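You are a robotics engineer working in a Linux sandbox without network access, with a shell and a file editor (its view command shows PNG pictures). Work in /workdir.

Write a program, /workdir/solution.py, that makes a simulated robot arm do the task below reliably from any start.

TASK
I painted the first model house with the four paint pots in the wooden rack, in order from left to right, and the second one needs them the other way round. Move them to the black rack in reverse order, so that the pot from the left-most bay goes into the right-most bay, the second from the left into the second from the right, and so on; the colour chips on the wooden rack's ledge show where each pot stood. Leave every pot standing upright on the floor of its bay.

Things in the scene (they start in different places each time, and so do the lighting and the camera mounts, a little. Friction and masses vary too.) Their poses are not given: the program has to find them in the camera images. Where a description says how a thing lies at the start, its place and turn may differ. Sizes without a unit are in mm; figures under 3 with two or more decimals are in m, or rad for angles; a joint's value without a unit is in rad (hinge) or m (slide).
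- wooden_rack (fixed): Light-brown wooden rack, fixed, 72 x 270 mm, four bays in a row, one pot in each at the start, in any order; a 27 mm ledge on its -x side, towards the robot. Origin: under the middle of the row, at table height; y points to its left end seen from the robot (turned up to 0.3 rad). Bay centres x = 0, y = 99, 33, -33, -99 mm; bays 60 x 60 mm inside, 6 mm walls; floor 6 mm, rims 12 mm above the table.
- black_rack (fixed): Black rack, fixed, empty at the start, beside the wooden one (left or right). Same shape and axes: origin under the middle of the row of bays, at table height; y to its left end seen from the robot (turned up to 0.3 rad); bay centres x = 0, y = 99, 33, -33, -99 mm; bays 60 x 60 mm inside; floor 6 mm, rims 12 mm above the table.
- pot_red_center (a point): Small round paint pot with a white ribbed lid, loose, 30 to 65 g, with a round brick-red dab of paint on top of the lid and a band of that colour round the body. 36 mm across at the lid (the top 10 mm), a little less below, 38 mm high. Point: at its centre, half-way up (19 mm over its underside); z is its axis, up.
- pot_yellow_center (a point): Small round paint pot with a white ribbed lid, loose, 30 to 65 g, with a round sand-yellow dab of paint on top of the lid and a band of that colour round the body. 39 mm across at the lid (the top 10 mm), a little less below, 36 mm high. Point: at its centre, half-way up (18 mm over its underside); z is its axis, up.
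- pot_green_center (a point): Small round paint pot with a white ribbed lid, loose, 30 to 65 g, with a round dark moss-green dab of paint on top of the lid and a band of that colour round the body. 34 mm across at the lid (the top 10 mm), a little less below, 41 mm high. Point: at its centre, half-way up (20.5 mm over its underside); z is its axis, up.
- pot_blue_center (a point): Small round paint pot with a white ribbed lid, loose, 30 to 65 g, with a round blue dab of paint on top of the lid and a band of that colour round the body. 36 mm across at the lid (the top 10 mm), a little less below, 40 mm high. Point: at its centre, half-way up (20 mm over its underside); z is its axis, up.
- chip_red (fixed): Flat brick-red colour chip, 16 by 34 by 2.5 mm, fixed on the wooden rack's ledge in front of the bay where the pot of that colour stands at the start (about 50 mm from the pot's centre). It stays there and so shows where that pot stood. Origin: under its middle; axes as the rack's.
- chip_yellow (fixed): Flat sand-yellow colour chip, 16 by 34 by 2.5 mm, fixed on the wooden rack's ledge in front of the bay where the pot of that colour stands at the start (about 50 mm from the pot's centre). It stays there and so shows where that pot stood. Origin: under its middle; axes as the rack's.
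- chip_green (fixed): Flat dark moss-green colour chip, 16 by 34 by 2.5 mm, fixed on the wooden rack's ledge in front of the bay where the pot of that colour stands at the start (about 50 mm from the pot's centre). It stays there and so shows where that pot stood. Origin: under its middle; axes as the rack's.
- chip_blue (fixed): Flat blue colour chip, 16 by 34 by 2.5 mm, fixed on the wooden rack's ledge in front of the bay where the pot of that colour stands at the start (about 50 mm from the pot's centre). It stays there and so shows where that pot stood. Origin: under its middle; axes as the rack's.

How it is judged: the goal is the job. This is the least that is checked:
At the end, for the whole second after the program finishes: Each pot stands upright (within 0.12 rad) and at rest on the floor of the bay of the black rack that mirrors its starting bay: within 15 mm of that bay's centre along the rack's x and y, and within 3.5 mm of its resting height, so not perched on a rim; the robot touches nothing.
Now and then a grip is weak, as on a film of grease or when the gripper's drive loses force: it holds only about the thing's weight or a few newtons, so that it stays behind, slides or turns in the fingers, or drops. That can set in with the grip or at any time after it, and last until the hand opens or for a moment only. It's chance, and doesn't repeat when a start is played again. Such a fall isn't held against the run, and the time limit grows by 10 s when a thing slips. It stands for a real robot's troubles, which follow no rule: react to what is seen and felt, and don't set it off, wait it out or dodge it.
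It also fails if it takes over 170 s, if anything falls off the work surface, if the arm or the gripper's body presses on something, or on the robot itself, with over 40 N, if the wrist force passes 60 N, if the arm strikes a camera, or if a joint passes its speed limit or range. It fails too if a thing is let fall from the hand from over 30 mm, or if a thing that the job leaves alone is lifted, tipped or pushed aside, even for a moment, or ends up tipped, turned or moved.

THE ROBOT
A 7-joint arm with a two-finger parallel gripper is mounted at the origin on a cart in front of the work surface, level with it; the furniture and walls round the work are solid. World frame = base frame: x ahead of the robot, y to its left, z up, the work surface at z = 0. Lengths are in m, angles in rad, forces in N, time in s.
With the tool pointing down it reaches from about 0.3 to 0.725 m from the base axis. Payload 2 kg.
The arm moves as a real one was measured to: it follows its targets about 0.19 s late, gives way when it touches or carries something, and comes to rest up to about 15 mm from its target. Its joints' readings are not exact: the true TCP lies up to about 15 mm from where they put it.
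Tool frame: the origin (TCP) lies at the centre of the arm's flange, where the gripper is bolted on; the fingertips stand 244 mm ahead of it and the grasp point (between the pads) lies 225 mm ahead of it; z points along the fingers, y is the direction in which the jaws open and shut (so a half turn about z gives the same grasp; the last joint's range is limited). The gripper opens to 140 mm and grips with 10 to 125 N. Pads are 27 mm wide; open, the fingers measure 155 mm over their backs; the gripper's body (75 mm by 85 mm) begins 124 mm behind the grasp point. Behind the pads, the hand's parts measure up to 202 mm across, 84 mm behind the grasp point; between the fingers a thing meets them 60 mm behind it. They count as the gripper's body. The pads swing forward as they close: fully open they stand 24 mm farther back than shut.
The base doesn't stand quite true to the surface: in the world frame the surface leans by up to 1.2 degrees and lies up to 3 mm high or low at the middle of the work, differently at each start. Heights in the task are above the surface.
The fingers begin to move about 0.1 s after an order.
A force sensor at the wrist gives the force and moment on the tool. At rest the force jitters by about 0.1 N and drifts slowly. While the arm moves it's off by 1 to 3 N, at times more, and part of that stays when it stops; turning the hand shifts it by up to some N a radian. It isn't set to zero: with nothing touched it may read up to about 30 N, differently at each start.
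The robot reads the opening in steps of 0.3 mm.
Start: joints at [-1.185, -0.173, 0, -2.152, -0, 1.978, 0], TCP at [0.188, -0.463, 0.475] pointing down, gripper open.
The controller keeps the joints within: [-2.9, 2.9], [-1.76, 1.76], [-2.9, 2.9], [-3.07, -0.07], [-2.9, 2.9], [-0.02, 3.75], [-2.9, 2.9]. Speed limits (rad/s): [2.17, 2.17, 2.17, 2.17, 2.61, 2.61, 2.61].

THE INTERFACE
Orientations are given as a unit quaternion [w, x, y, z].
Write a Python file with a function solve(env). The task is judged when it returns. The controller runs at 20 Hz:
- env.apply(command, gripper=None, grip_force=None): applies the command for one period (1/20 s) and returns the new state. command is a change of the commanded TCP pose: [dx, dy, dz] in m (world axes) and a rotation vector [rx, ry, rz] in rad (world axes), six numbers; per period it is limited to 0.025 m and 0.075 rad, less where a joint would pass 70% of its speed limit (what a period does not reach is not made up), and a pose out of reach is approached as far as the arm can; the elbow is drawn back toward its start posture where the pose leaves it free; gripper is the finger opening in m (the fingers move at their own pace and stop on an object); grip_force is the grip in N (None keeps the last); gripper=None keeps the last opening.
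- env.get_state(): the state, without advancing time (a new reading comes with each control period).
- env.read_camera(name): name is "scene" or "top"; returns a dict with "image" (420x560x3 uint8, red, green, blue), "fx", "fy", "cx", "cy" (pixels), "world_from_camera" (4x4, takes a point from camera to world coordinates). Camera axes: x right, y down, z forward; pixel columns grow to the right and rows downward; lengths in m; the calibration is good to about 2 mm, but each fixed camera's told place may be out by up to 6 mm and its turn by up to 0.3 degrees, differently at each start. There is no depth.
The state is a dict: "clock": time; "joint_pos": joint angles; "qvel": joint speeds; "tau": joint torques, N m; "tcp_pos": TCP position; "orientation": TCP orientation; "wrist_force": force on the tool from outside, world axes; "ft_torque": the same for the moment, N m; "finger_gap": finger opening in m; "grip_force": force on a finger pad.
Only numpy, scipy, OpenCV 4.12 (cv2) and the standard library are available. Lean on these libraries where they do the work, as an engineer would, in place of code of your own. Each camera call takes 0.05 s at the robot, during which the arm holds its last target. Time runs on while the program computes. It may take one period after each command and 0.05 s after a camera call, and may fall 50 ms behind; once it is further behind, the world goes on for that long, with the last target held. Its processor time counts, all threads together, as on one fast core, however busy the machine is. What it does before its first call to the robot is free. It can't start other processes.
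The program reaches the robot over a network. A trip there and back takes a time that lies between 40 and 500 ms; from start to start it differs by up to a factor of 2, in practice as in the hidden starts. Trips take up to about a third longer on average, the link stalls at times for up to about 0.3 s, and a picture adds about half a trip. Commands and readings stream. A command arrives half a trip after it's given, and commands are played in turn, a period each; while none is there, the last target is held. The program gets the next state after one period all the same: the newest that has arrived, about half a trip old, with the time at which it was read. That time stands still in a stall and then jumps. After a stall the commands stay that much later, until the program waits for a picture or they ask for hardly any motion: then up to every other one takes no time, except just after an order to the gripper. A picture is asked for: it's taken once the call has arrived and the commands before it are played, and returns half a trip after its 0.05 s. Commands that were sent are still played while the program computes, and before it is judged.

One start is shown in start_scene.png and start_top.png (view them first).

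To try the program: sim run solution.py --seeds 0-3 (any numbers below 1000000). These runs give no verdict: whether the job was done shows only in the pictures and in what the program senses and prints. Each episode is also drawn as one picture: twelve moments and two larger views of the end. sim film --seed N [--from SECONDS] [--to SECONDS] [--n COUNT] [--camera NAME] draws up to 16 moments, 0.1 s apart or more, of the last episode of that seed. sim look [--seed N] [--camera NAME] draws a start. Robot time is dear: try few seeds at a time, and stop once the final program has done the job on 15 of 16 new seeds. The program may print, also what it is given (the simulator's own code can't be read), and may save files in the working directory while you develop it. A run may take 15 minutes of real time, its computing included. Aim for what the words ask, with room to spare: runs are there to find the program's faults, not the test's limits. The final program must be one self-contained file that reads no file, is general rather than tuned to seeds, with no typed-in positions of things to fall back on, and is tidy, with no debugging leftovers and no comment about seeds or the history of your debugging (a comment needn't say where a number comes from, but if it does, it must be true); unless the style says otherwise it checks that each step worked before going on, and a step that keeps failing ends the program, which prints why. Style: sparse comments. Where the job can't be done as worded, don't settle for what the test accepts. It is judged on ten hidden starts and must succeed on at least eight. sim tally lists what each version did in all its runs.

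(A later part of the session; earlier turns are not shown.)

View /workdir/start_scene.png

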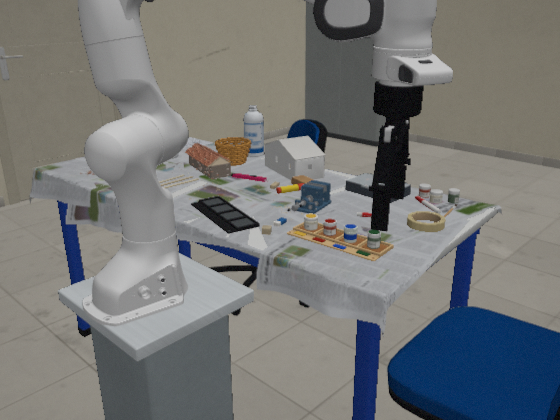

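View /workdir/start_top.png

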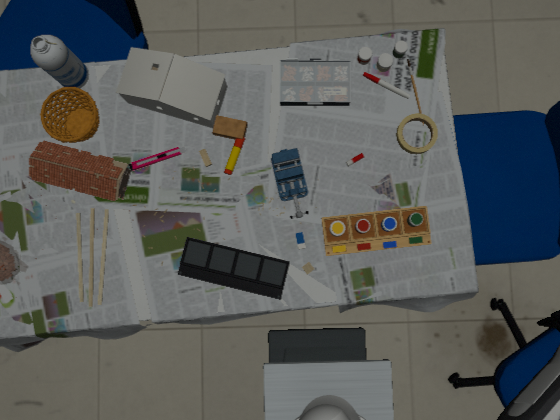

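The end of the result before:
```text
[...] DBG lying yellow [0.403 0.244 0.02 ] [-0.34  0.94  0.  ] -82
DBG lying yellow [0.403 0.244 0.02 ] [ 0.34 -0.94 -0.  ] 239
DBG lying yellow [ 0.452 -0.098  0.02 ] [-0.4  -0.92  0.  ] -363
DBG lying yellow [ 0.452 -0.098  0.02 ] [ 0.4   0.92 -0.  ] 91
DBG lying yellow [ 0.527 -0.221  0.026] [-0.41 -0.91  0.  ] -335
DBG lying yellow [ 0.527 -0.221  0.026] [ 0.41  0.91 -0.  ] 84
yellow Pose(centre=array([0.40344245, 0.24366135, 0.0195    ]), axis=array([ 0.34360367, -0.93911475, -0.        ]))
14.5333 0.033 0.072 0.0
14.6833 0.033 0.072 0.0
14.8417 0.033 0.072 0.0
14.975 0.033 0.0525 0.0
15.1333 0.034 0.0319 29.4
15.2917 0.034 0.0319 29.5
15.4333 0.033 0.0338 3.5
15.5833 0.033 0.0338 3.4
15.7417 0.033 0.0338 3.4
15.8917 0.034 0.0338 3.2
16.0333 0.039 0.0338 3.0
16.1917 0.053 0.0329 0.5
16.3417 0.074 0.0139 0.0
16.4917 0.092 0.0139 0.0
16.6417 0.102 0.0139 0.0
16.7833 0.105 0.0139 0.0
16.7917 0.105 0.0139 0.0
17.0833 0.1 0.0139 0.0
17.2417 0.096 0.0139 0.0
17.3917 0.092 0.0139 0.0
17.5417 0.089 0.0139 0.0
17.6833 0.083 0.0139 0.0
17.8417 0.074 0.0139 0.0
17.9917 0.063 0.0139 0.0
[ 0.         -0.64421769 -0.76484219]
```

```bash
cd /workdir; cat >> dev/wrap.txt <<'E'
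        prev = None
        for c, g, st in r.log:
            weak = 0.028 < st["finger_gap"] < 0.042 and 0 < st["grip_force"] < 20
            if weak and prev is None: prev = st
            if not weak and prev is not None:
                if st["clock"] - prev["clock"] > 0.12: print("WEAK", prev["clock"], st["clock"], round(prev["grip_force"], 1))
                prev = None
E
cat solution.py dev/wrap.txt > dev/run.py; sim run dev/run.py --seeds 0 | grep -v "DBG tip"; sim run dev/run.py --seeds 3-5 | grep -v "DBG tip\|DBG home"
```

```text
seed 0: stopped at 1.75 s: the program stopped with an error, or used up its computing time (1.75 s, 0.19 s of it while the program computed)
  peaks (forces smoothed over 0.04 s; joint_speed as a share of its limit): {'wrist_N': 1.74, 'joint_speed': 0.25}
  printed:
    Traceback (most recent call last):
      File "/workdir/dev/run.py", line 721, in solve
        try: _solve(r)
             ~~~~~~^^^
      File "/workdir/dev/run.py", line 706, in solve
        Job(env).run()
        ~~~~~~~~~~~~^^
      File "/workdir/dev/run.py", line 682, in run
        arm.sightings = [self.sight_fingertips(rack) for rack in nearest_first]
                         ~~~~~~~~~~~~~~~~~~~~~^^^^^^
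    TypeError: Job.sight_fingertips() missing 1 required positional argument: 'channel'
    DBG scene shift [0.493 0.262 0.   ] -0.29 [ 0.6 -2.7] 0.27489161
    DBG scene shift [ 0.501 -0.184  0.   ] 0.13 [ 1.2 -0.4] 0.49518928
    wooden rack, left to right: red, green, yellow, blue
    rec 41208
seed 0 drawn, picture: /workdir/pics/film_5_0.png
1 run
seed 3: stopped at 1.70 s: the program stopped with an error, or used up its computing time (1.7 s, 0.19 s of it while the program computed)
  peaks (forces smoothed over 0.04 s; joint_speed as a share of its limit): {'wrist_N': 1.78, 'joint_speed': 0.25}
  printed:
    Traceback (most recent call last):
      File "/workdir/dev/run.py", line 721, in solve
        try: _solve(r)
             ~~~~~~^^^
      File "/workdir/dev/run.py", line 706, in solve
        Job(env).run()
        ~~~~~~~~~~~~^^
      File "/workdir/dev/run.py", line 682, in run
        arm.sightings = [self.sight_fingertips(rack) for rack in nearest_first]
                         ~~~~~~~~~~~~~~~~~~~~~^^^^^^
    TypeError: Job.sight_fingertips() missing 1 required positional argument: 'channel'
    DBG scene shift [ 0.515 -0.153  0.   ] 0.05 [-2.8  0.2] 0.36638656
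    DBG scene shift [0.48  0.366 0.   ] -0.2 [-1.7  0.6] 0.62045133
    wooden rack, left to right: red, blue, yellow, green
    rec 75810
seed 4: stopped at 1.86 s: the program stopped with an error, or used up its computing time (1.86 s, 0.18 s of it while the program computed)
  peaks (forces smoothed over 0.04 s; joint_speed as a share of its limit): {'wrist_N': 1.74, 'joint_speed': 0.25}
  printed:
    Traceback (most recent call last):
      File "/workdir/dev/run.py", line 721, in solve
        try: _solve(r)
             ~~~~~~^^^
      File "/workdir/dev/run.py", line 706, in solve
        Job(env).run()
        ~~~~~~~~~~~~^^
      File "/workdir/dev/run.py", line 682, in run
        arm.sightings = [self.sight_fingertips(rack) for rack in nearest_first]
                         ~~~~~~~~~~~~~~~~~~~~~^^^^^^
    TypeError: Job.sight_fingertips() missing 1 required positional argument: 'channel'
    DBG scene shift [0.478 0.231 0.   ] -0.25 [ 0.5 -0.5] 0.23385036
    DBG scene shift [ 0.488 -0.157  0.   ] -0.2 [ 0.9 -0.9] 0.42962387
    wooden rack, left to right: blue, green, yellow, red
    rec 12256
seed 5: stopped at 1.64 s: the program stopped with an error, or used up its computing time (1.64 s, 0.18 s of it while the program computed)
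  peaks (forces smoothed over 0.04 s; joint_speed as a share of its limit): {'wrist_N': 1.73, 'joint_speed': 0.24}
  printed:
    Traceback (most recent call last):
      File "/workdir/dev/run.py", line 721, in solve
        try: _solve(r)
             ~~~~~~^^^
      File "/workdir/dev/run.py", line 706, in solve
        Job(env).run()
        ~~~~~~~~~~~~^^
      File "/workdir/dev/run.py", line 682, in run
        arm.sightings = [self.sight_fingertips(rack) for rack in nearest_first]
                         ~~~~~~~~~~~~~~~~~~~~~^^^^^^
    TypeError: Job.sight_fingertips() missing 1 required positional argument: 'channel'
    DBG scene shift [ 0.45  -0.196  0.   ] -0.14 [0.7 2.2] 0.2646384
    DBG scene shift [0.494 0.279 0.   ] -0.28 [-1.5  0.3] 0.5868034
    wooden rack, left to right: green, blue, yellow, red
    rec 92145
seed 3 drawn, picture: /workdir/pics/film_8_3.png
seed 4 drawn, picture: /workdir/pics/film_8_4.png
seed 5 drawn, picture: /workdir/pics/film_8_5.png
3 run
```

```bash
cd /workdir; python3 - <<'E'
s=open('solution.py').read()
def between(a,b,new):
    global s
    i=s.index(a);j=s.index(b,i);s=s[:i]+new+s[j:]
s=s.replace("def sight_fingertips(self, rack, channel)","def sight_fingertips(self, rack)")
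between('class View','    def project','''class View:
    """One picture with its camera model, white-balanced on the paper in the camera's first picture."""

    def __init__(self, reading, white=None):
        self.focal = np.array([reading["fx"], reading["fy"]])
        self.centre = np.array([reading["cx"], reading["cy"]])
        pose = np.asarray(reading["world_from_camera"])
        self.axes, self.eye = pose[:3, :3], pose[:3, 3]
        if white is None:
            white = np.percentile(self.plan(reading["image"], 0)[::3, ::3], 70, axis=(0, 1))
        self.white = white
        self.rgb = reading["image"].astype(np.float32) / white.astype(np.float32)
        self.hue, self.saturation, self.value = cv2.split(cv2.cvtColor(self.rgb, cv2.COLOR_RGB2HSV))

''')
for a,b in [("0.2 * self.paper","0.2"),("(self.rgb[..., 0] - self.rgb[..., 2]) / self.paper","self.rgb[..., 0] - self.rgb[..., 2]"),
 ("(0.95 - (self.value + chroma) / self.paper)","(0.95 - self.value - chroma)"),(" / view.paper",""),(" / self.top.paper",""),(" * view.paper",""),
 ("tint(17, 11, 0.1)","tint(34, 22, 0.1)"),("tint(16, 6, 0.4)","tint(30, 10, 0.4)"),("180 - gap","360 - gap"),("hue_span + 4","hue_span + 8"),
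 ("0.038, 2, 7","0.038, 6, 14"),("0.036, 26, 7","0.036, 52, 14"),("0.041, 66, 18","0.041, 132, 36"),("0.040, 110, 12","0.040, 220, 24"),(".max() > 25",".max() > 50"),
 ("view.image[row","view.rgb[row"),("np.uint8([[patch]]), cv2.COLOR_RGB2HSV)[0, 0].astype(float)","patch[None, None], cv2.COLOR_RGB2HSV)[0, 0]"),("colour[1] / 255","colour[1]")]:
    assert a in s,a; s=s.replace(a,b)
open('solution.py','w').write(s)
E
grep -n "paper" solution.py; python3 dev/t2.py 48227 | grep -v "^1\|DBG lying" && cat solution.py dev/wrap.txt > dev/run.py && sim run dev/run.py --seeds 0 | grep -v "DBG tip"
```

```text
104:    """One picture with its camera model, white-balanced on the paper in the camera's first picture."""
DBG scene shift [0.5   0.265 0.   ] -0.25 [-2.2 -1.4] 0.35948306
DBG scene shift [ 0.536 -0.178  0.   ] -0.27 [-2.2  1.3] 0.5837019
[((220.51724243164062, 253.29312133789062), (15.412713050842285, 16.71257972717285), 68.19859313964844), ((354.89654541015625, 230.25863647460938), (17.826751708984375, 13.55575942993164), 21.801406860351562), ((402.5172424316406, 198.70689392089844), (17.455360412597656, 14.298541069030762), 21.801406860351562)]
green Pose(centre=array([0.52778656, 0.36510142, 0.0265    ]), axis=array([0., 0., 1.]))
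red Pose(centre=array([ 0.52753613, -0.22122624,  0.024     ]), axis=array([-0.40530571, -0.91418121,  0.        ]))
blue Pose(centre=array([ 0.45163294, -0.09863921,  0.018     ]), axis=array([ 0.40173223,  0.91575718, -0.        ]))
yellow Pose(centre=array([0.40344245, 0.24366135, 0.0195    ]), axis=array([ 0.34360367, -0.93911475, -0.        ]))
[ 0.         -0.64421769 -0.76484219]
seed 0: ran (90.6 s, 0.77 s of it while the program computed)
  peaks (forces smoothed over 0.04 s; joint_speed as a share of its limit): {'wrist_N': 6.4, 'joint_speed': 0.57}
  printed:
    DBG scene shift [0.493 0.262 0.   ] -0.3 [ 0.6 -2.7] 0.2801585
    DBG scene shift [ 0.501 -0.184  0.   ] 0.13 [ 1.2 -0.4] 0.49146873
    wooden rack, left to right: red, green, yellow, blue
    DBG sight 4.7583 [ 0.392 -0.289  0.13 ] [-2.2  5.6 -3.1] [ 0.16 -0.13 -0.2   0.04]
    DBG sight 8.2 [0.501 0.192 0.13 ] [-2.   0.4 -6.4] [-0.09  0.09  0.16 -0.01]
    DBG home 14.3917 [ 2.7  1.4 -1.8]
    DBG grip red 0.034128 29.496398493647575
    DBG home 21.8417 [-0.7 -4.9 -1. ]
    DBG home 22.6417 [ 0.6  0.3 -0.7]
    DBG down [-4.   2.9 -0.2] 0.034128 29.553960375487804
    DBG after deliver 27.3917 red [-1.4  4.2  0. ] True
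    DBG home 31.275 [ 1.2  5.  -4.6]
    DBG home 31.8833 [-0.2  5.1 -1.8]
    DBG home 32.425 [0.1 1.1 2.8]
    DBG grip green 0.035392 0.0
    DBG home 39.3833 [-0.6 -0.7 -4.9]
    DBG home 39.9333 [ 0.1 -4.4 -0.9]
    DBG home 40.4833 [ 2.1 -5.5  3.4]
    DBG home 41.0833 [ 2.2 -1.2  3.6]
    DBG down [-0.6 -4.1 -5.1] 0.032232 29.380659386515617
    DBG after deliver 46.2333 green [  3.1 -10.    0. ] True
    DBG home 50.225 [ 1.9 -1.6 -1.6]
    DBG grip green 0.032232 29.48919178918004
    DBG home 54.175 [ 1.9 -2.2 -0.1]
    DBG down [-3.1  0.1  2. ] 0.032232 29.64579066261649
    DBG after deliver 58.6417 green [-2.   1.7  0. ] True
    DBG home 62.325 [ 1.2  3.4 -1.5]
    DBG home 63.075 [ 0.5  2.3 -0.2]
    DBG grip yellow 0.037287999999999995 29.562903307378292
    DBG home 69.175 [ 0.2  0.4 -5. ]
    DBG home 69.725 [ 1.7 -2.5 -0.7]
    DBG down [-2.6  2.4 -1.2] 0.037287999999999995 29.785958603024483
    DBG after deliver 74.3833 yellow [-1.8  7.6  0. ] True
    DBG home 78.0333 [ 2.   1.2 -1.1]
    DBG grip blue 0.033811999999999995 29.549243040382862
    DBG home 83.6833 [ 2.4  1.2 -5.4]
    DBG home 84.2833 [ 2.  -0.9 -1.2]
    DBG down [0.5 1.7 0.1] 0.033811999999999995 29.734307304024696
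    DBG after deliver 89.0667 blue [1.6 2.8 0. ] True
    black rack, left to right: blue, yellow, green, red
    rec 41208
    WEAK 50.7333 50.875 0.9
seed 0 drawn, picture: /workdir/pics/film_9_0.png
1 run
```

```bash
cd /workdir; sed -i 's/i%4==0 and 31<s\[.clock.\]<50/i%3==0 and any(float(a)<s["clock"]<float(a)+5 for a in sys.argv[2:])/; s/\[\[0,2,4\]\]//' dev/v2.py; python3 dev/v2.py 41208 20.3 38 67.8
```

```text
Traceback (most recent call last):
  File "/workdir/dev/v2.py", line 5, in <module>
    cv2.imwrite('m.png',np.vstack([np.hstack(T[i*3:i*3+3]) for i in range(4)]))
                                   ~~~~~~~~~^^^^^^^^^^^^^^
ValueError: need at least one array to concatenate
```

```bash
cd /workdir; sed -i '/imwrite/d' dev/v2.py; python3 dev/v2.py 41208 20.3 38 67.8
```

```text
20.34 [ 516.4 -287.3   44.7] [ 486.2 -290.    54.2] [  8.4  13.5 -24.4] 0.0341 29.4 [-0.192  0.223 -0.345 -2.172  0.094  2.401  0.831]
20.49 [ 516.5 -287.3   43.4] [ 502.5 -287.7   52.5] [  7.5  13.9 -24.2] 0.0341 29.4 [-0.205  0.258 -0.317 -2.124  0.099  2.389  0.837]
20.65 [ 516.5 -287.3   43.3] [ 512.6 -287.6   48.2] [  8.8  13.6 -24.5] 0.0341 29.4 [-0.22   0.288 -0.292 -2.092  0.1    2.386  0.844]
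20.8 [ 516.5 -287.3   43.3] [ 515.1 -287.8   43.7] [  7.8  13.6 -24. ] 0.0341 29.4 [-0.237  0.304 -0.275 -2.079  0.1    2.386  0.846]
20.94 [ 516.5 -287.3   43.3] [ 515.3 -288.    41.7] [  7.4  13.4 -24.4] 0.0341 29.4 [-0.252  0.308 -0.261 -2.076  0.1    2.386  0.846]
21.1 [ 516.9 -287.1   40.7] [ 516.  -287.7   41.6] [  7.9  13.9 -23.8] 0.0341 29.4 [-0.267  0.309 -0.246 -2.075  0.1    2.386  0.847]
21.23 [ 517.4 -286.8   38.1] [ 516.8 -287.1   41.5] [  8.3  13.8 -23.8] 0.0341 29.4 [-0.279  0.309 -0.234 -2.073  0.1    2.386  0.849]
21.4 [ 517.4 -286.8   38.1] [ 517.5 -286.    41.3] [  7.9  14.4 -23.7] 0.0341 29.4 [-0.292  0.309 -0.22  -2.073  0.1    2.386  0.85 ]
21.54 [ 517.4 -286.8   38.1] [ 517.6 -284.5   39.9] [  7.3  14.2 -23.7] 0.0341 29.4 [-0.303  0.31  -0.208 -2.073  0.1    2.386  0.852]
21.69 [ 517.4 -286.8   38.1] [ 517.3 -283.    37.9] [  7.6  14.2 -24.2] 0.0341 29.4 [-0.314  0.313 -0.196 -2.073  0.1    2.386  0.854]
21.84 [ 517.4 -286.8   38.1] [ 517.3 -282.4   37.3] [  8.3  14.2 -24. ] 0.0341 29.4 [-0.324  0.313 -0.185 -2.073  0.097  2.386  0.856]
21.99 [ 516.7 -291.7   37.2] [ 517.3 -282.4   37.2] [  8.1  14.  -24. ] 0.0341 29.4 [-0.333  0.313 -0.176 -2.072  0.093  2.386  0.859]
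22.15 [ 516.7 -291.7   37.2] [ 517.3 -282.5   37. ] [  7.8  14.2 -24.2] 0.0341 29.4 [-0.343  0.313 -0.166 -2.072  0.089  2.386  0.862]
22.29 [ 516.7 -291.7   37.2] [ 517.1 -283.6   37.1] [  7.9  14.4 -24.1] 0.0341 29.4 [-0.352  0.314 -0.158 -2.071  0.086  2.386  0.862]
22.43 [ 516.7 -291.7   37.2] [ 516.3 -286.6   37.1] [  8.1  14.4 -23.8] 0.0341 29.4 [-0.364  0.315 -0.151 -2.069  0.082  2.386  0.862]
22.6 [ 516.7 -291.7   37.2] [ 516.  -287.7   37. ] [  7.8  14.  -24. ] 0.0341 29.4 [-0.375  0.315 -0.143 -2.068  0.079  2.386  0.862]
22.75 [ 517.3 -291.4   34.2] [ 516.2 -287.3   36.9] [  8.1  14.1 -24.2] 0.0341 29.4 [-0.381  0.315 -0.135 -2.068  0.076  2.386  0.863]
22.89 [ 517.3 -291.4   30.5] [ 516.4 -287.    36.8] [  8.3  14.4 -23.9] 0.0341 29.4 [-0.387  0.315 -0.128 -2.067  0.073  2.386  0.865]
23.05 [ 517.3 -291.4   26.8] [ 516.3 -286.9   36.6] [  7.6  13.8 -23.4] 0.0341 29.4 [-0.394  0.315 -0.121 -2.067  0.07   2.386  0.867]
23.2 [ 517.3 -291.4   23.1] [ 515.6 -286.1   34.5] [  7.   14.3 -23.9] 0.0341 29.4 [-0.4    0.319 -0.114 -2.067  0.068  2.386  0.869]
23.34 [ 517.3 -291.4   19.4] [ 514.1 -285.1   31.1] [  8.2  14.1 -23.9] 0.0341 29.4 [-0.406  0.324 -0.108 -2.067  0.066  2.386  0.871]
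23.5 [ 517.3 -291.4   18.2] [ 512.5 -284.3   27.2] [  7.7  14.7 -24.3] 0.0341 29.4 [-0.412  0.331 -0.102 -2.067  0.064  2.386  0.872]
23.65 [ 517.3 -291.4   18.2] [ 511.9 -284.1   23.7] [  7.4  13.3 -24.2] 0.0341 29.4 [-0.417  0.338 -0.097 -2.066  0.063  2.39   0.873]
23.8 [ 517.3 -291.4   18.2] [ 512.6 -284.4   23.1] [  7.6  14.  -21.8] 0.0341 29.5 [-0.422  0.34  -0.092 -2.065  0.06   2.392  0.875]
23.94 [ 517.3 -291.4   22.3] [ 512.6 -284.4   23. ] [  7.6  14.1 -21.4] 0.0341 29.6 [-0.426  0.34  -0.088 -2.065  0.059  2.392  0.876]
24.09 [ 517.3 -291.4   22.3] [ 512.7 -284.4   23. ] [  7.4  14.  -21.7] 0.0341 29.6 [-0.43   0.34  -0.083 -2.065  0.057  2.392  0.878]
24.23 [ 517.3 -291.4   22.3] [ 512.8 -284.5   23.1] [  7.7  13.8 -22.7] 0.0341 29.5 [-0.434  0.34  -0.08  -2.065  0.054  2.392  0.879]
24.39 [ 517.3 -291.4   22.3] [ 513.1 -284.9   23.4] [  7.8  13.7 -23.4] 0.0465 0.0 [-0.438  0.34  -0.076 -2.064  0.052  2.392  0.88 ]
24.54 [ 517.3 -291.4   22.3] [ 513.4 -285.    23.6] [  7.8  13.7 -23.3] 0.0654 0.0 [-0.441  0.34  -0.072 -2.063  0.05   2.392  0.881]
24.68 [ 517.3 -291.4   22.3] [ 513.4 -285.    23.6] [  7.8  13.8 -23.4] 0.072 0.0 [-0.444  0.34  -0.069 -2.063  0.049  2.392  0.883]
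24.84 [ 517.2 -291.2   24.3] [ 513.4 -285.    23.6] [  8.   13.9 -23.2] 0.072 0.0 [-0.447  0.34  -0.066 -2.063  0.047  2.392  0.884]
25.0 [ 516.7 -290.5   32.6] [ 513.4 -285.    23.6] [  7.5  13.8 -23.5] 0.072 0.0 [-0.45   0.34  -0.063 -2.063  0.045  2.392  0.885]
25.14 [ 515.8 -289.1   48.3] [ 513.5 -285.1   23.6] [  7.7  13.5 -23.4] 0.072 0.0 [-0.453  0.34  -0.06  -2.063  0.044  2.392  0.886]
25.28 [ 514.5 -286.8   67.3] [ 514.6 -285.7   24.5] [  7.6  13.4 -23.4] 0.072 0.0 [-0.455  0.34  -0.057 -2.061  0.042  2.392  0.887]
38.07 [ 508.4 -223.3   43.7] [ 476.6 -226.6   55. ] [  8.1  14.9 -23.5] 0.0322 29.4 [-0.091  0.116 -0.348 -2.313  0.046  2.444  0.974]
38.23 [ 508.4 -223.3   43.7] [ 494.4 -223.8   53.3] [  7.5  13.7 -23.3] 0.0322 29.4 [-0.103  0.159 -0.317 -2.26   0.058  2.433  0.974]
38.38 [ 508.4 -223.3   43.7] [ 504.4 -223.7   49.2] [  8.3  13.1 -23.5] 0.0322 29.4 [-0.118  0.19  -0.295 -2.228  0.063  2.43   0.974]
38.53 [ 508.4 -223.3   43.7] [ 507.1 -224.4   44.2] [  8.1  14.  -23.8] 0.0322 29.4 [-0.135  0.21  -0.276 -2.213  0.064  2.43   0.974]
38.67 [ 508.4 -223.3   43.7] [ 507.2 -224.8   42.2] [  7.7  14.1 -24.8] 0.0322 29.4 [-0.15   0.216 -0.263 -2.21   0.064  2.43   0.974]
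38.83 [ 508.4 -223.3   43.7] [ 507.7 -224.7   42. ] [  7.7  14.  -24. ] 0.0322 29.4 [-0.166  0.216 -0.248 -2.208  0.064  2.43   0.974]
38.98 [ 509.3 -222.1   38.5] [ 508.3 -224.2   42. ] [  8.3  14.5 -24.1] 0.0322 29.4 [-0.179  0.216 -0.235 -2.207  0.064  2.43   0.974]
39.13 [ 509.3 -222.1   38.5] [ 508.6 -223.5   41.9] [  7.7  14.5 -24.1] 0.0322 29.4 [-0.191  0.216 -0.222 -2.207  0.064  2.43   0.974]
39.27 [ 509.3 -222.1   38.5] [ 508.9 -223.    41.7] [  7.8  14.3 -24.2] 0.0322 29.4 [-0.202  0.216 -0.211 -2.207  0.064  2.43   0.974]
39.42 [ 509.  -222.4   36. ] [ 509.1 -222.4   41.5] [  7.7  13.8 -23.5] 0.0322 29.4 [-0.213  0.216 -0.2   -2.206  0.064  2.43   0.974]
39.58 [ 508.8 -222.8   33.6] [ 508.8 -220.8   39.7] [  8.   14.5 -24.4] 0.0322 29.4 [-0.223  0.219 -0.188 -2.206  0.064  2.43   0.974]
39.72 [ 508.8 -222.8   33.6] [ 508.5 -219.6   38.2] [  8.1  14.  -23.8] 0.0322 29.4 [-0.231  0.221 -0.178 -2.206  0.064  2.43   0.974]
39.88 [ 508.8 -222.8   33.6] [ 508.4 -219.    37.7] [  8.   14.2 -23.9] 0.0322 29.4 [-0.241  0.222 -0.169 -2.206  0.064  2.43   0.974]
40.02 [ 508.9 -227.2   32.7] [ 508.2 -218.8   37.2] [  8.   14.1 -23.7] 0.0322 29.4 [-0.25   0.222 -0.161 -2.206  0.064  2.43   0.974]
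40.17 [ 508.9 -227.2   32.7] [ 506.9 -218.6   34.7] [  8.   14.3 -23.7] 0.0322 29.4 [-0.259  0.227 -0.152 -2.206  0.064  2.43   0.974]
40.33 [ 508.9 -227.2   32.7] [ 506.3 -218.2   33.5] [  8.1  13.9 -24.4] 0.0322 29.4 [-0.268  0.229 -0.144 -2.206  0.064  2.43   0.974]
40.48 [ 508.9 -227.2   32.7] [ 506.4 -217.8   33.3] [  7.9  14.  -23.6] 0.0322 29.4 [-0.275  0.229 -0.137 -2.206  0.064  2.43   0.974]
40.62 [ 511.  -232.7   36.1] [ 506.2 -219.4   33.3] [  8.1  14.3 -24.1] 0.0322 29.4 [-0.283  0.23  -0.131 -2.205  0.062  2.43   0.974]
40.77 [ 511.  -232.7   36.1] [ 505.9 -221.8   33.1] [  7.7  13.9 -23.8] 0.0322 29.4 [-0.293  0.231 -0.126 -2.203  0.06   2.43   0.974]
40.93 [ 511.  -232.7   36.1] [ 505.9 -222.2   32.9] [  7.6  14.3 -23.8] 0.0322 29.4 [-0.3    0.232 -0.119 -2.202  0.058  2.43   0.974]
41.08 [ 511.  -232.7   36.1] [ 506.4 -222.1   33.1] [  7.4  14.4 -23.8] 0.0322 29.4 [-0.306  0.232 -0.113 -2.201  0.056  2.43   0.974]
41.23 [ 513.2 -233.9   31.9] [ 508.6 -225.3   34.9] [  8.1  13.9 -23.7] 0.0322 29.4 [-0.313  0.233 -0.109 -2.195  0.054  2.43   0.974]
41.38 [ 513.2 -233.9   28.2] [ 510.3 -228.4   36.3] [  7.8  13.6 -24. ] 0.0322 29.4 [-0.321  0.235 -0.105 -2.189  0.052  2.43   0.974]
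41.52 [ 513.2 -233.9   24.5] [ 510.5 -228.7   36.2] [  7.9  13.8 -24.1] 0.0322 29.4 [-0.327  0.236 -0.099 -2.188  0.05   2.43   0.974]
41.68 [ 513.2 -233.9   20.8] [ 510.6 -228.3   35.7] [  7.6  14.2 -24.1] 0.0322 29.4 [-0.332  0.237 -0.094 -2.188  0.049  2.43   0.974]
41.83 [ 513.2 -233.9   17.1] [ 510.9 -228.4   33.8] [  7.5  13.5 -24. ] 0.0322 29.4 [-0.336  0.243 -0.089 -2.184  0.049  2.43   0.974]
41.98 [ 513.2 -233.9   17.1] [ 510.  -228.2   30.3] [  8.2  13.4 -24.4] 0.0322 29.4 [-0.341  0.251 -0.085 -2.182  0.048  2.43   0.974]
42.12 [ 513.2 -233.9   17.1] [ 508.5 -227.6   26.4] [  8.1  13.4 -24. ] 0.0322 29.4 [-0.345  0.259 -0.081 -2.18   0.047  2.43   0.974]
42.27 [ 513.2 -233.9   17.1] [ 507.5 -227.3   23. ] [  8.2  13.3 -24. ] 0.0322 29.4 [-0.349  0.266 -0.077 -2.18   0.047  2.432  0.974]
42.42 [ 513.2 -233.9   17.1] [ 507.5 -227.3   19.7] [  7.9  13.7 -24. ] 0.0322 29.4 [-0.353  0.272 -0.073 -2.18   0.046  2.439  0.974]
42.58 [ 513.2 -233.9   17.1] [ 507.7 -227.4   18.5] [  7.8  13.6 -23.5] 0.0322 29.4 [-0.356  0.275 -0.07  -2.179  0.045  2.441  0.974]
42.73 [ 513.2 -233.9   20.6] [ 507.9 -227.5   18.6] [  7.9  13.8 -23.8] 0.0322 29.4 [-0.36   0.275 -0.066 -2.178  0.044  2.441  0.974]
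42.88 [ 513.2 -233.9   20.6] [ 507.8 -227.5   18.5] [  8.   13.9 -23.5] 0.0322 29.4 [-0.363  0.276 -0.063 -2.178  0.043  2.441  0.974]
67.92 [ 499.1 -153.1   44.3] [ 467.5 -156.5   56.3] [  7.9  13.7 -23.9] 0.0373 29.5 [-0.007  0.018 -0.312 -2.43  -0.004  2.471  1.14 ]
68.07 [ 499.1 -153.1   44.2] [ 484.9 -153.8   54.1] [  8.2  14.5 -23.8] 0.0373 29.5 [-0.014  0.064 -0.287 -2.38   0.011  2.466  1.137]
68.22 [ 499.1 -153.1   44.2] [ 495.7 -153.4   49.5] [  7.3  14.  -23.8] 0.0373 29.5 [-0.027  0.102 -0.266 -2.345  0.02   2.465  1.135]
68.38 [ 499.1 -153.1   44.2] [ 498.2 -154.2   44.8] [  8.5  13.3 -24.3] 0.0373 29.5 [-0.041  0.122 -0.251 -2.331  0.023  2.465  1.133]
68.51 [ 499.1 -153.1   44.2] [ 498.2 -154.8   42.7] [  8.3  13.8 -23.9] 0.0373 29.5 [-0.054  0.129 -0.239 -2.327  0.023  2.465  1.133]
68.67 [ 499.6 -152.2   41.5] [ 498.4 -154.9   42.5] [  8.1  13.4 -23.8] 0.0373 29.5 [-0.068  0.129 -0.225 -2.326  0.023  2.465  1.133]
68.81 [ 500.1 -151.3   38.9] [ 498.8 -154.7   42.6] [  7.7  14.  -24. ] 0.0373 29.5 [-0.079  0.129 -0.215 -2.326  0.023  2.465  1.133]
68.97 [ 500.1 -151.3   38.9] [ 499.  -154.2   42.6] [  7.7  14.1 -24. ] 0.0373 29.5 [-0.091  0.129 -0.203 -2.325  0.023  2.465  1.133]
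69.11 [ 500.1 -151.3   38.9] [ 499.1 -153.9   42.5] [  7.6  14.1 -24. ] 0.0373 29.5 [-0.1    0.129 -0.193 -2.325  0.023  2.465  1.133]
69.26 [ 500.3 -150.8   33.9] [ 498.7 -152.6   41.1] [  7.2  14.3 -24.1] 0.0373 29.5 [-0.11   0.132 -0.182 -2.325  0.023  2.465  1.133]
69.42 [ 500.3 -150.8   33.9] [ 497.8 -151.1   38.8] [  7.9  14.1 -24.3] 0.0373 29.5 [-0.119  0.136 -0.171 -2.325  0.023  2.465  1.133]
69.57 [ 500.3 -150.8   33.9] [ 497.6 -150.7   38.3] [  7.7  14.  -24.4] 0.0373 29.5 [-0.127  0.137 -0.163 -2.325  0.023  2.465  1.133]
69.72 [ 500.3 -150.8   33.9] [ 497.5 -150.6   37.9] [  8.   13.8 -23.9] 0.0373 29.5 [-0.136  0.137 -0.154 -2.325  0.023  2.465  1.133]
69.88 [ 502.  -153.3   29.6] [ 496.3 -149.9   35.5] [  8.5  14.  -23.7] 0.0373 29.5 [-0.144  0.142 -0.146 -2.325  0.023  2.465  1.133]
70.02 [ 502.  -153.3   25.9] [ 495.6 -149.3   34. ] [  8.2  14.1 -24.2] 0.0373 29.5 [-0.151  0.145 -0.138 -2.325  0.023  2.465  1.133]
70.17 [ 502.  -153.3   22.3] [ 495.6 -149.1   33.8] [  8.2  14.2 -23.8] 0.0373 29.5 [-0.158  0.145 -0.132 -2.325  0.023  2.465  1.133]
70.31 [ 502.  -153.3   18.6] [ 496.  -149.6   33.6] [  7.6  13.9 -23.2] 0.0373 29.5 [-0.165  0.147 -0.126 -2.323  0.023  2.465  1.133]
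70.47 [ 502.  -153.3   14.9] [ 495.5 -150.7   31. ] [  8.1  15.1 -23.4] 0.0373 29.5 [-0.173  0.154 -0.12  -2.32   0.023  2.465  1.133]
70.62 [ 502.  -153.3   14.9] [ 494.9 -150.8   26.9] [  8.4  14.  -23.8] 0.0373 29.5 [-0.18   0.164 -0.113 -2.319  0.023  2.47   1.133]
70.77 [ 502.  -153.3   14.9] [ 495.  -150.7   23.2] [  6.7  15.1 -19.3] 0.0373 29.9 [-0.185  0.172 -0.107 -2.319  0.023  2.478  1.133]
70.92 [ 502.  -153.3   14.9] [ 496.3 -150.7   23.1] [  7.5  13.7 -20.1] 0.0373 29.8 [-0.191  0.173 -0.102 -2.317  0.023  2.48   1.133]
71.08 [ 502.  -153.3   16.4] [ 496.7 -150.7   23. ] [  7.   13.7 -19.7] 0.0373 29.8 [-0.196  0.174 -0.096 -2.317  0.023  2.482  1.133]
71.22 [ 502.  -153.3   17.9] [ 496.8 -150.7   23. ] [  6.8  13.8 -19.6] 0.0373 29.8 [-0.201  0.174 -0.092 -2.317  0.023  2.482  1.133]
71.37 [ 502.  -153.3   17.9] [ 496.8 -150.7   22.9] [  6.7  13.9 -19.3] 0.0373 29.8 [-0.205  0.174 -0.088 -2.317  0.023  2.482  1.133]
71.52 [ 502.  -153.3   17.9] [ 496.9 -150.6   22.9] [  7.1  13.7 -19.4] 0.0373 29.8 [-0.209  0.174 -0.084 -2.317  0.023  2.483  1.133]
71.67 [ 502.  -153.3   17.9] [ 497.  -150.8   22.8] [  8.   13.5 -23.5] 0.0439 0.0 [-0.213  0.174 -0.08  -2.317  0.023  2.483  1.133]
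71.83 [ 502.  -153.3   17.9] [ 496.3 -150.    20.7] [  7.8  13.4 -23.6] 0.0626 0.0 [-0.217  0.178 -0.076 -2.317  0.023  2.484  1.133]
71.97 [ 502.  -153.3   17.9] [ 496.1 -149.6   19.6] [  8.1  13.6 -23.5] 0.072 0.0 [-0.22   0.181 -0.073 -2.317  0.023  2.485  1.133]
72.12 [ 502.  -153.3   18.1] [ 496.1 -149.5   19.5] [  8.3  13.4 -23.5] 0.072 0.0 [-0.223  0.181 -0.069 -2.317  0.023  2.485  1.133]
72.27 [ 501.7 -153.2   21.8] [ 496.1 -149.5   19.5] [  8.2  13.5 -23.3] 0.072 0.0 [-0.226  0.181 -0.066 -2.317  0.023  2.485  1.133]
72.42 [ 500.8 -152.6   32.8] [ 496.1 -149.3   19.5] [  8.2  13.5 -23.5] 0.072 0.0 [-0.23   0.181 -0.063 -2.317  0.023  2.485  1.133]
72.57 [ 499.4 -151.7   50.2] [ 496.2 -149.2   19.5] [  8.   13.9 -23.3] 0.072 0.0 [-0.232  0.181 -0.061 -2.317  0.023  2.485  1.133]
72.72 [ 497.3 -150.1   69.3] [ 496.5 -149.2   19.6] [  7.9  13.7 -23.2] 0.072 0.0 [-0.235  0.181 -0.058 -2.316  0.023  2.485  1.133]
```

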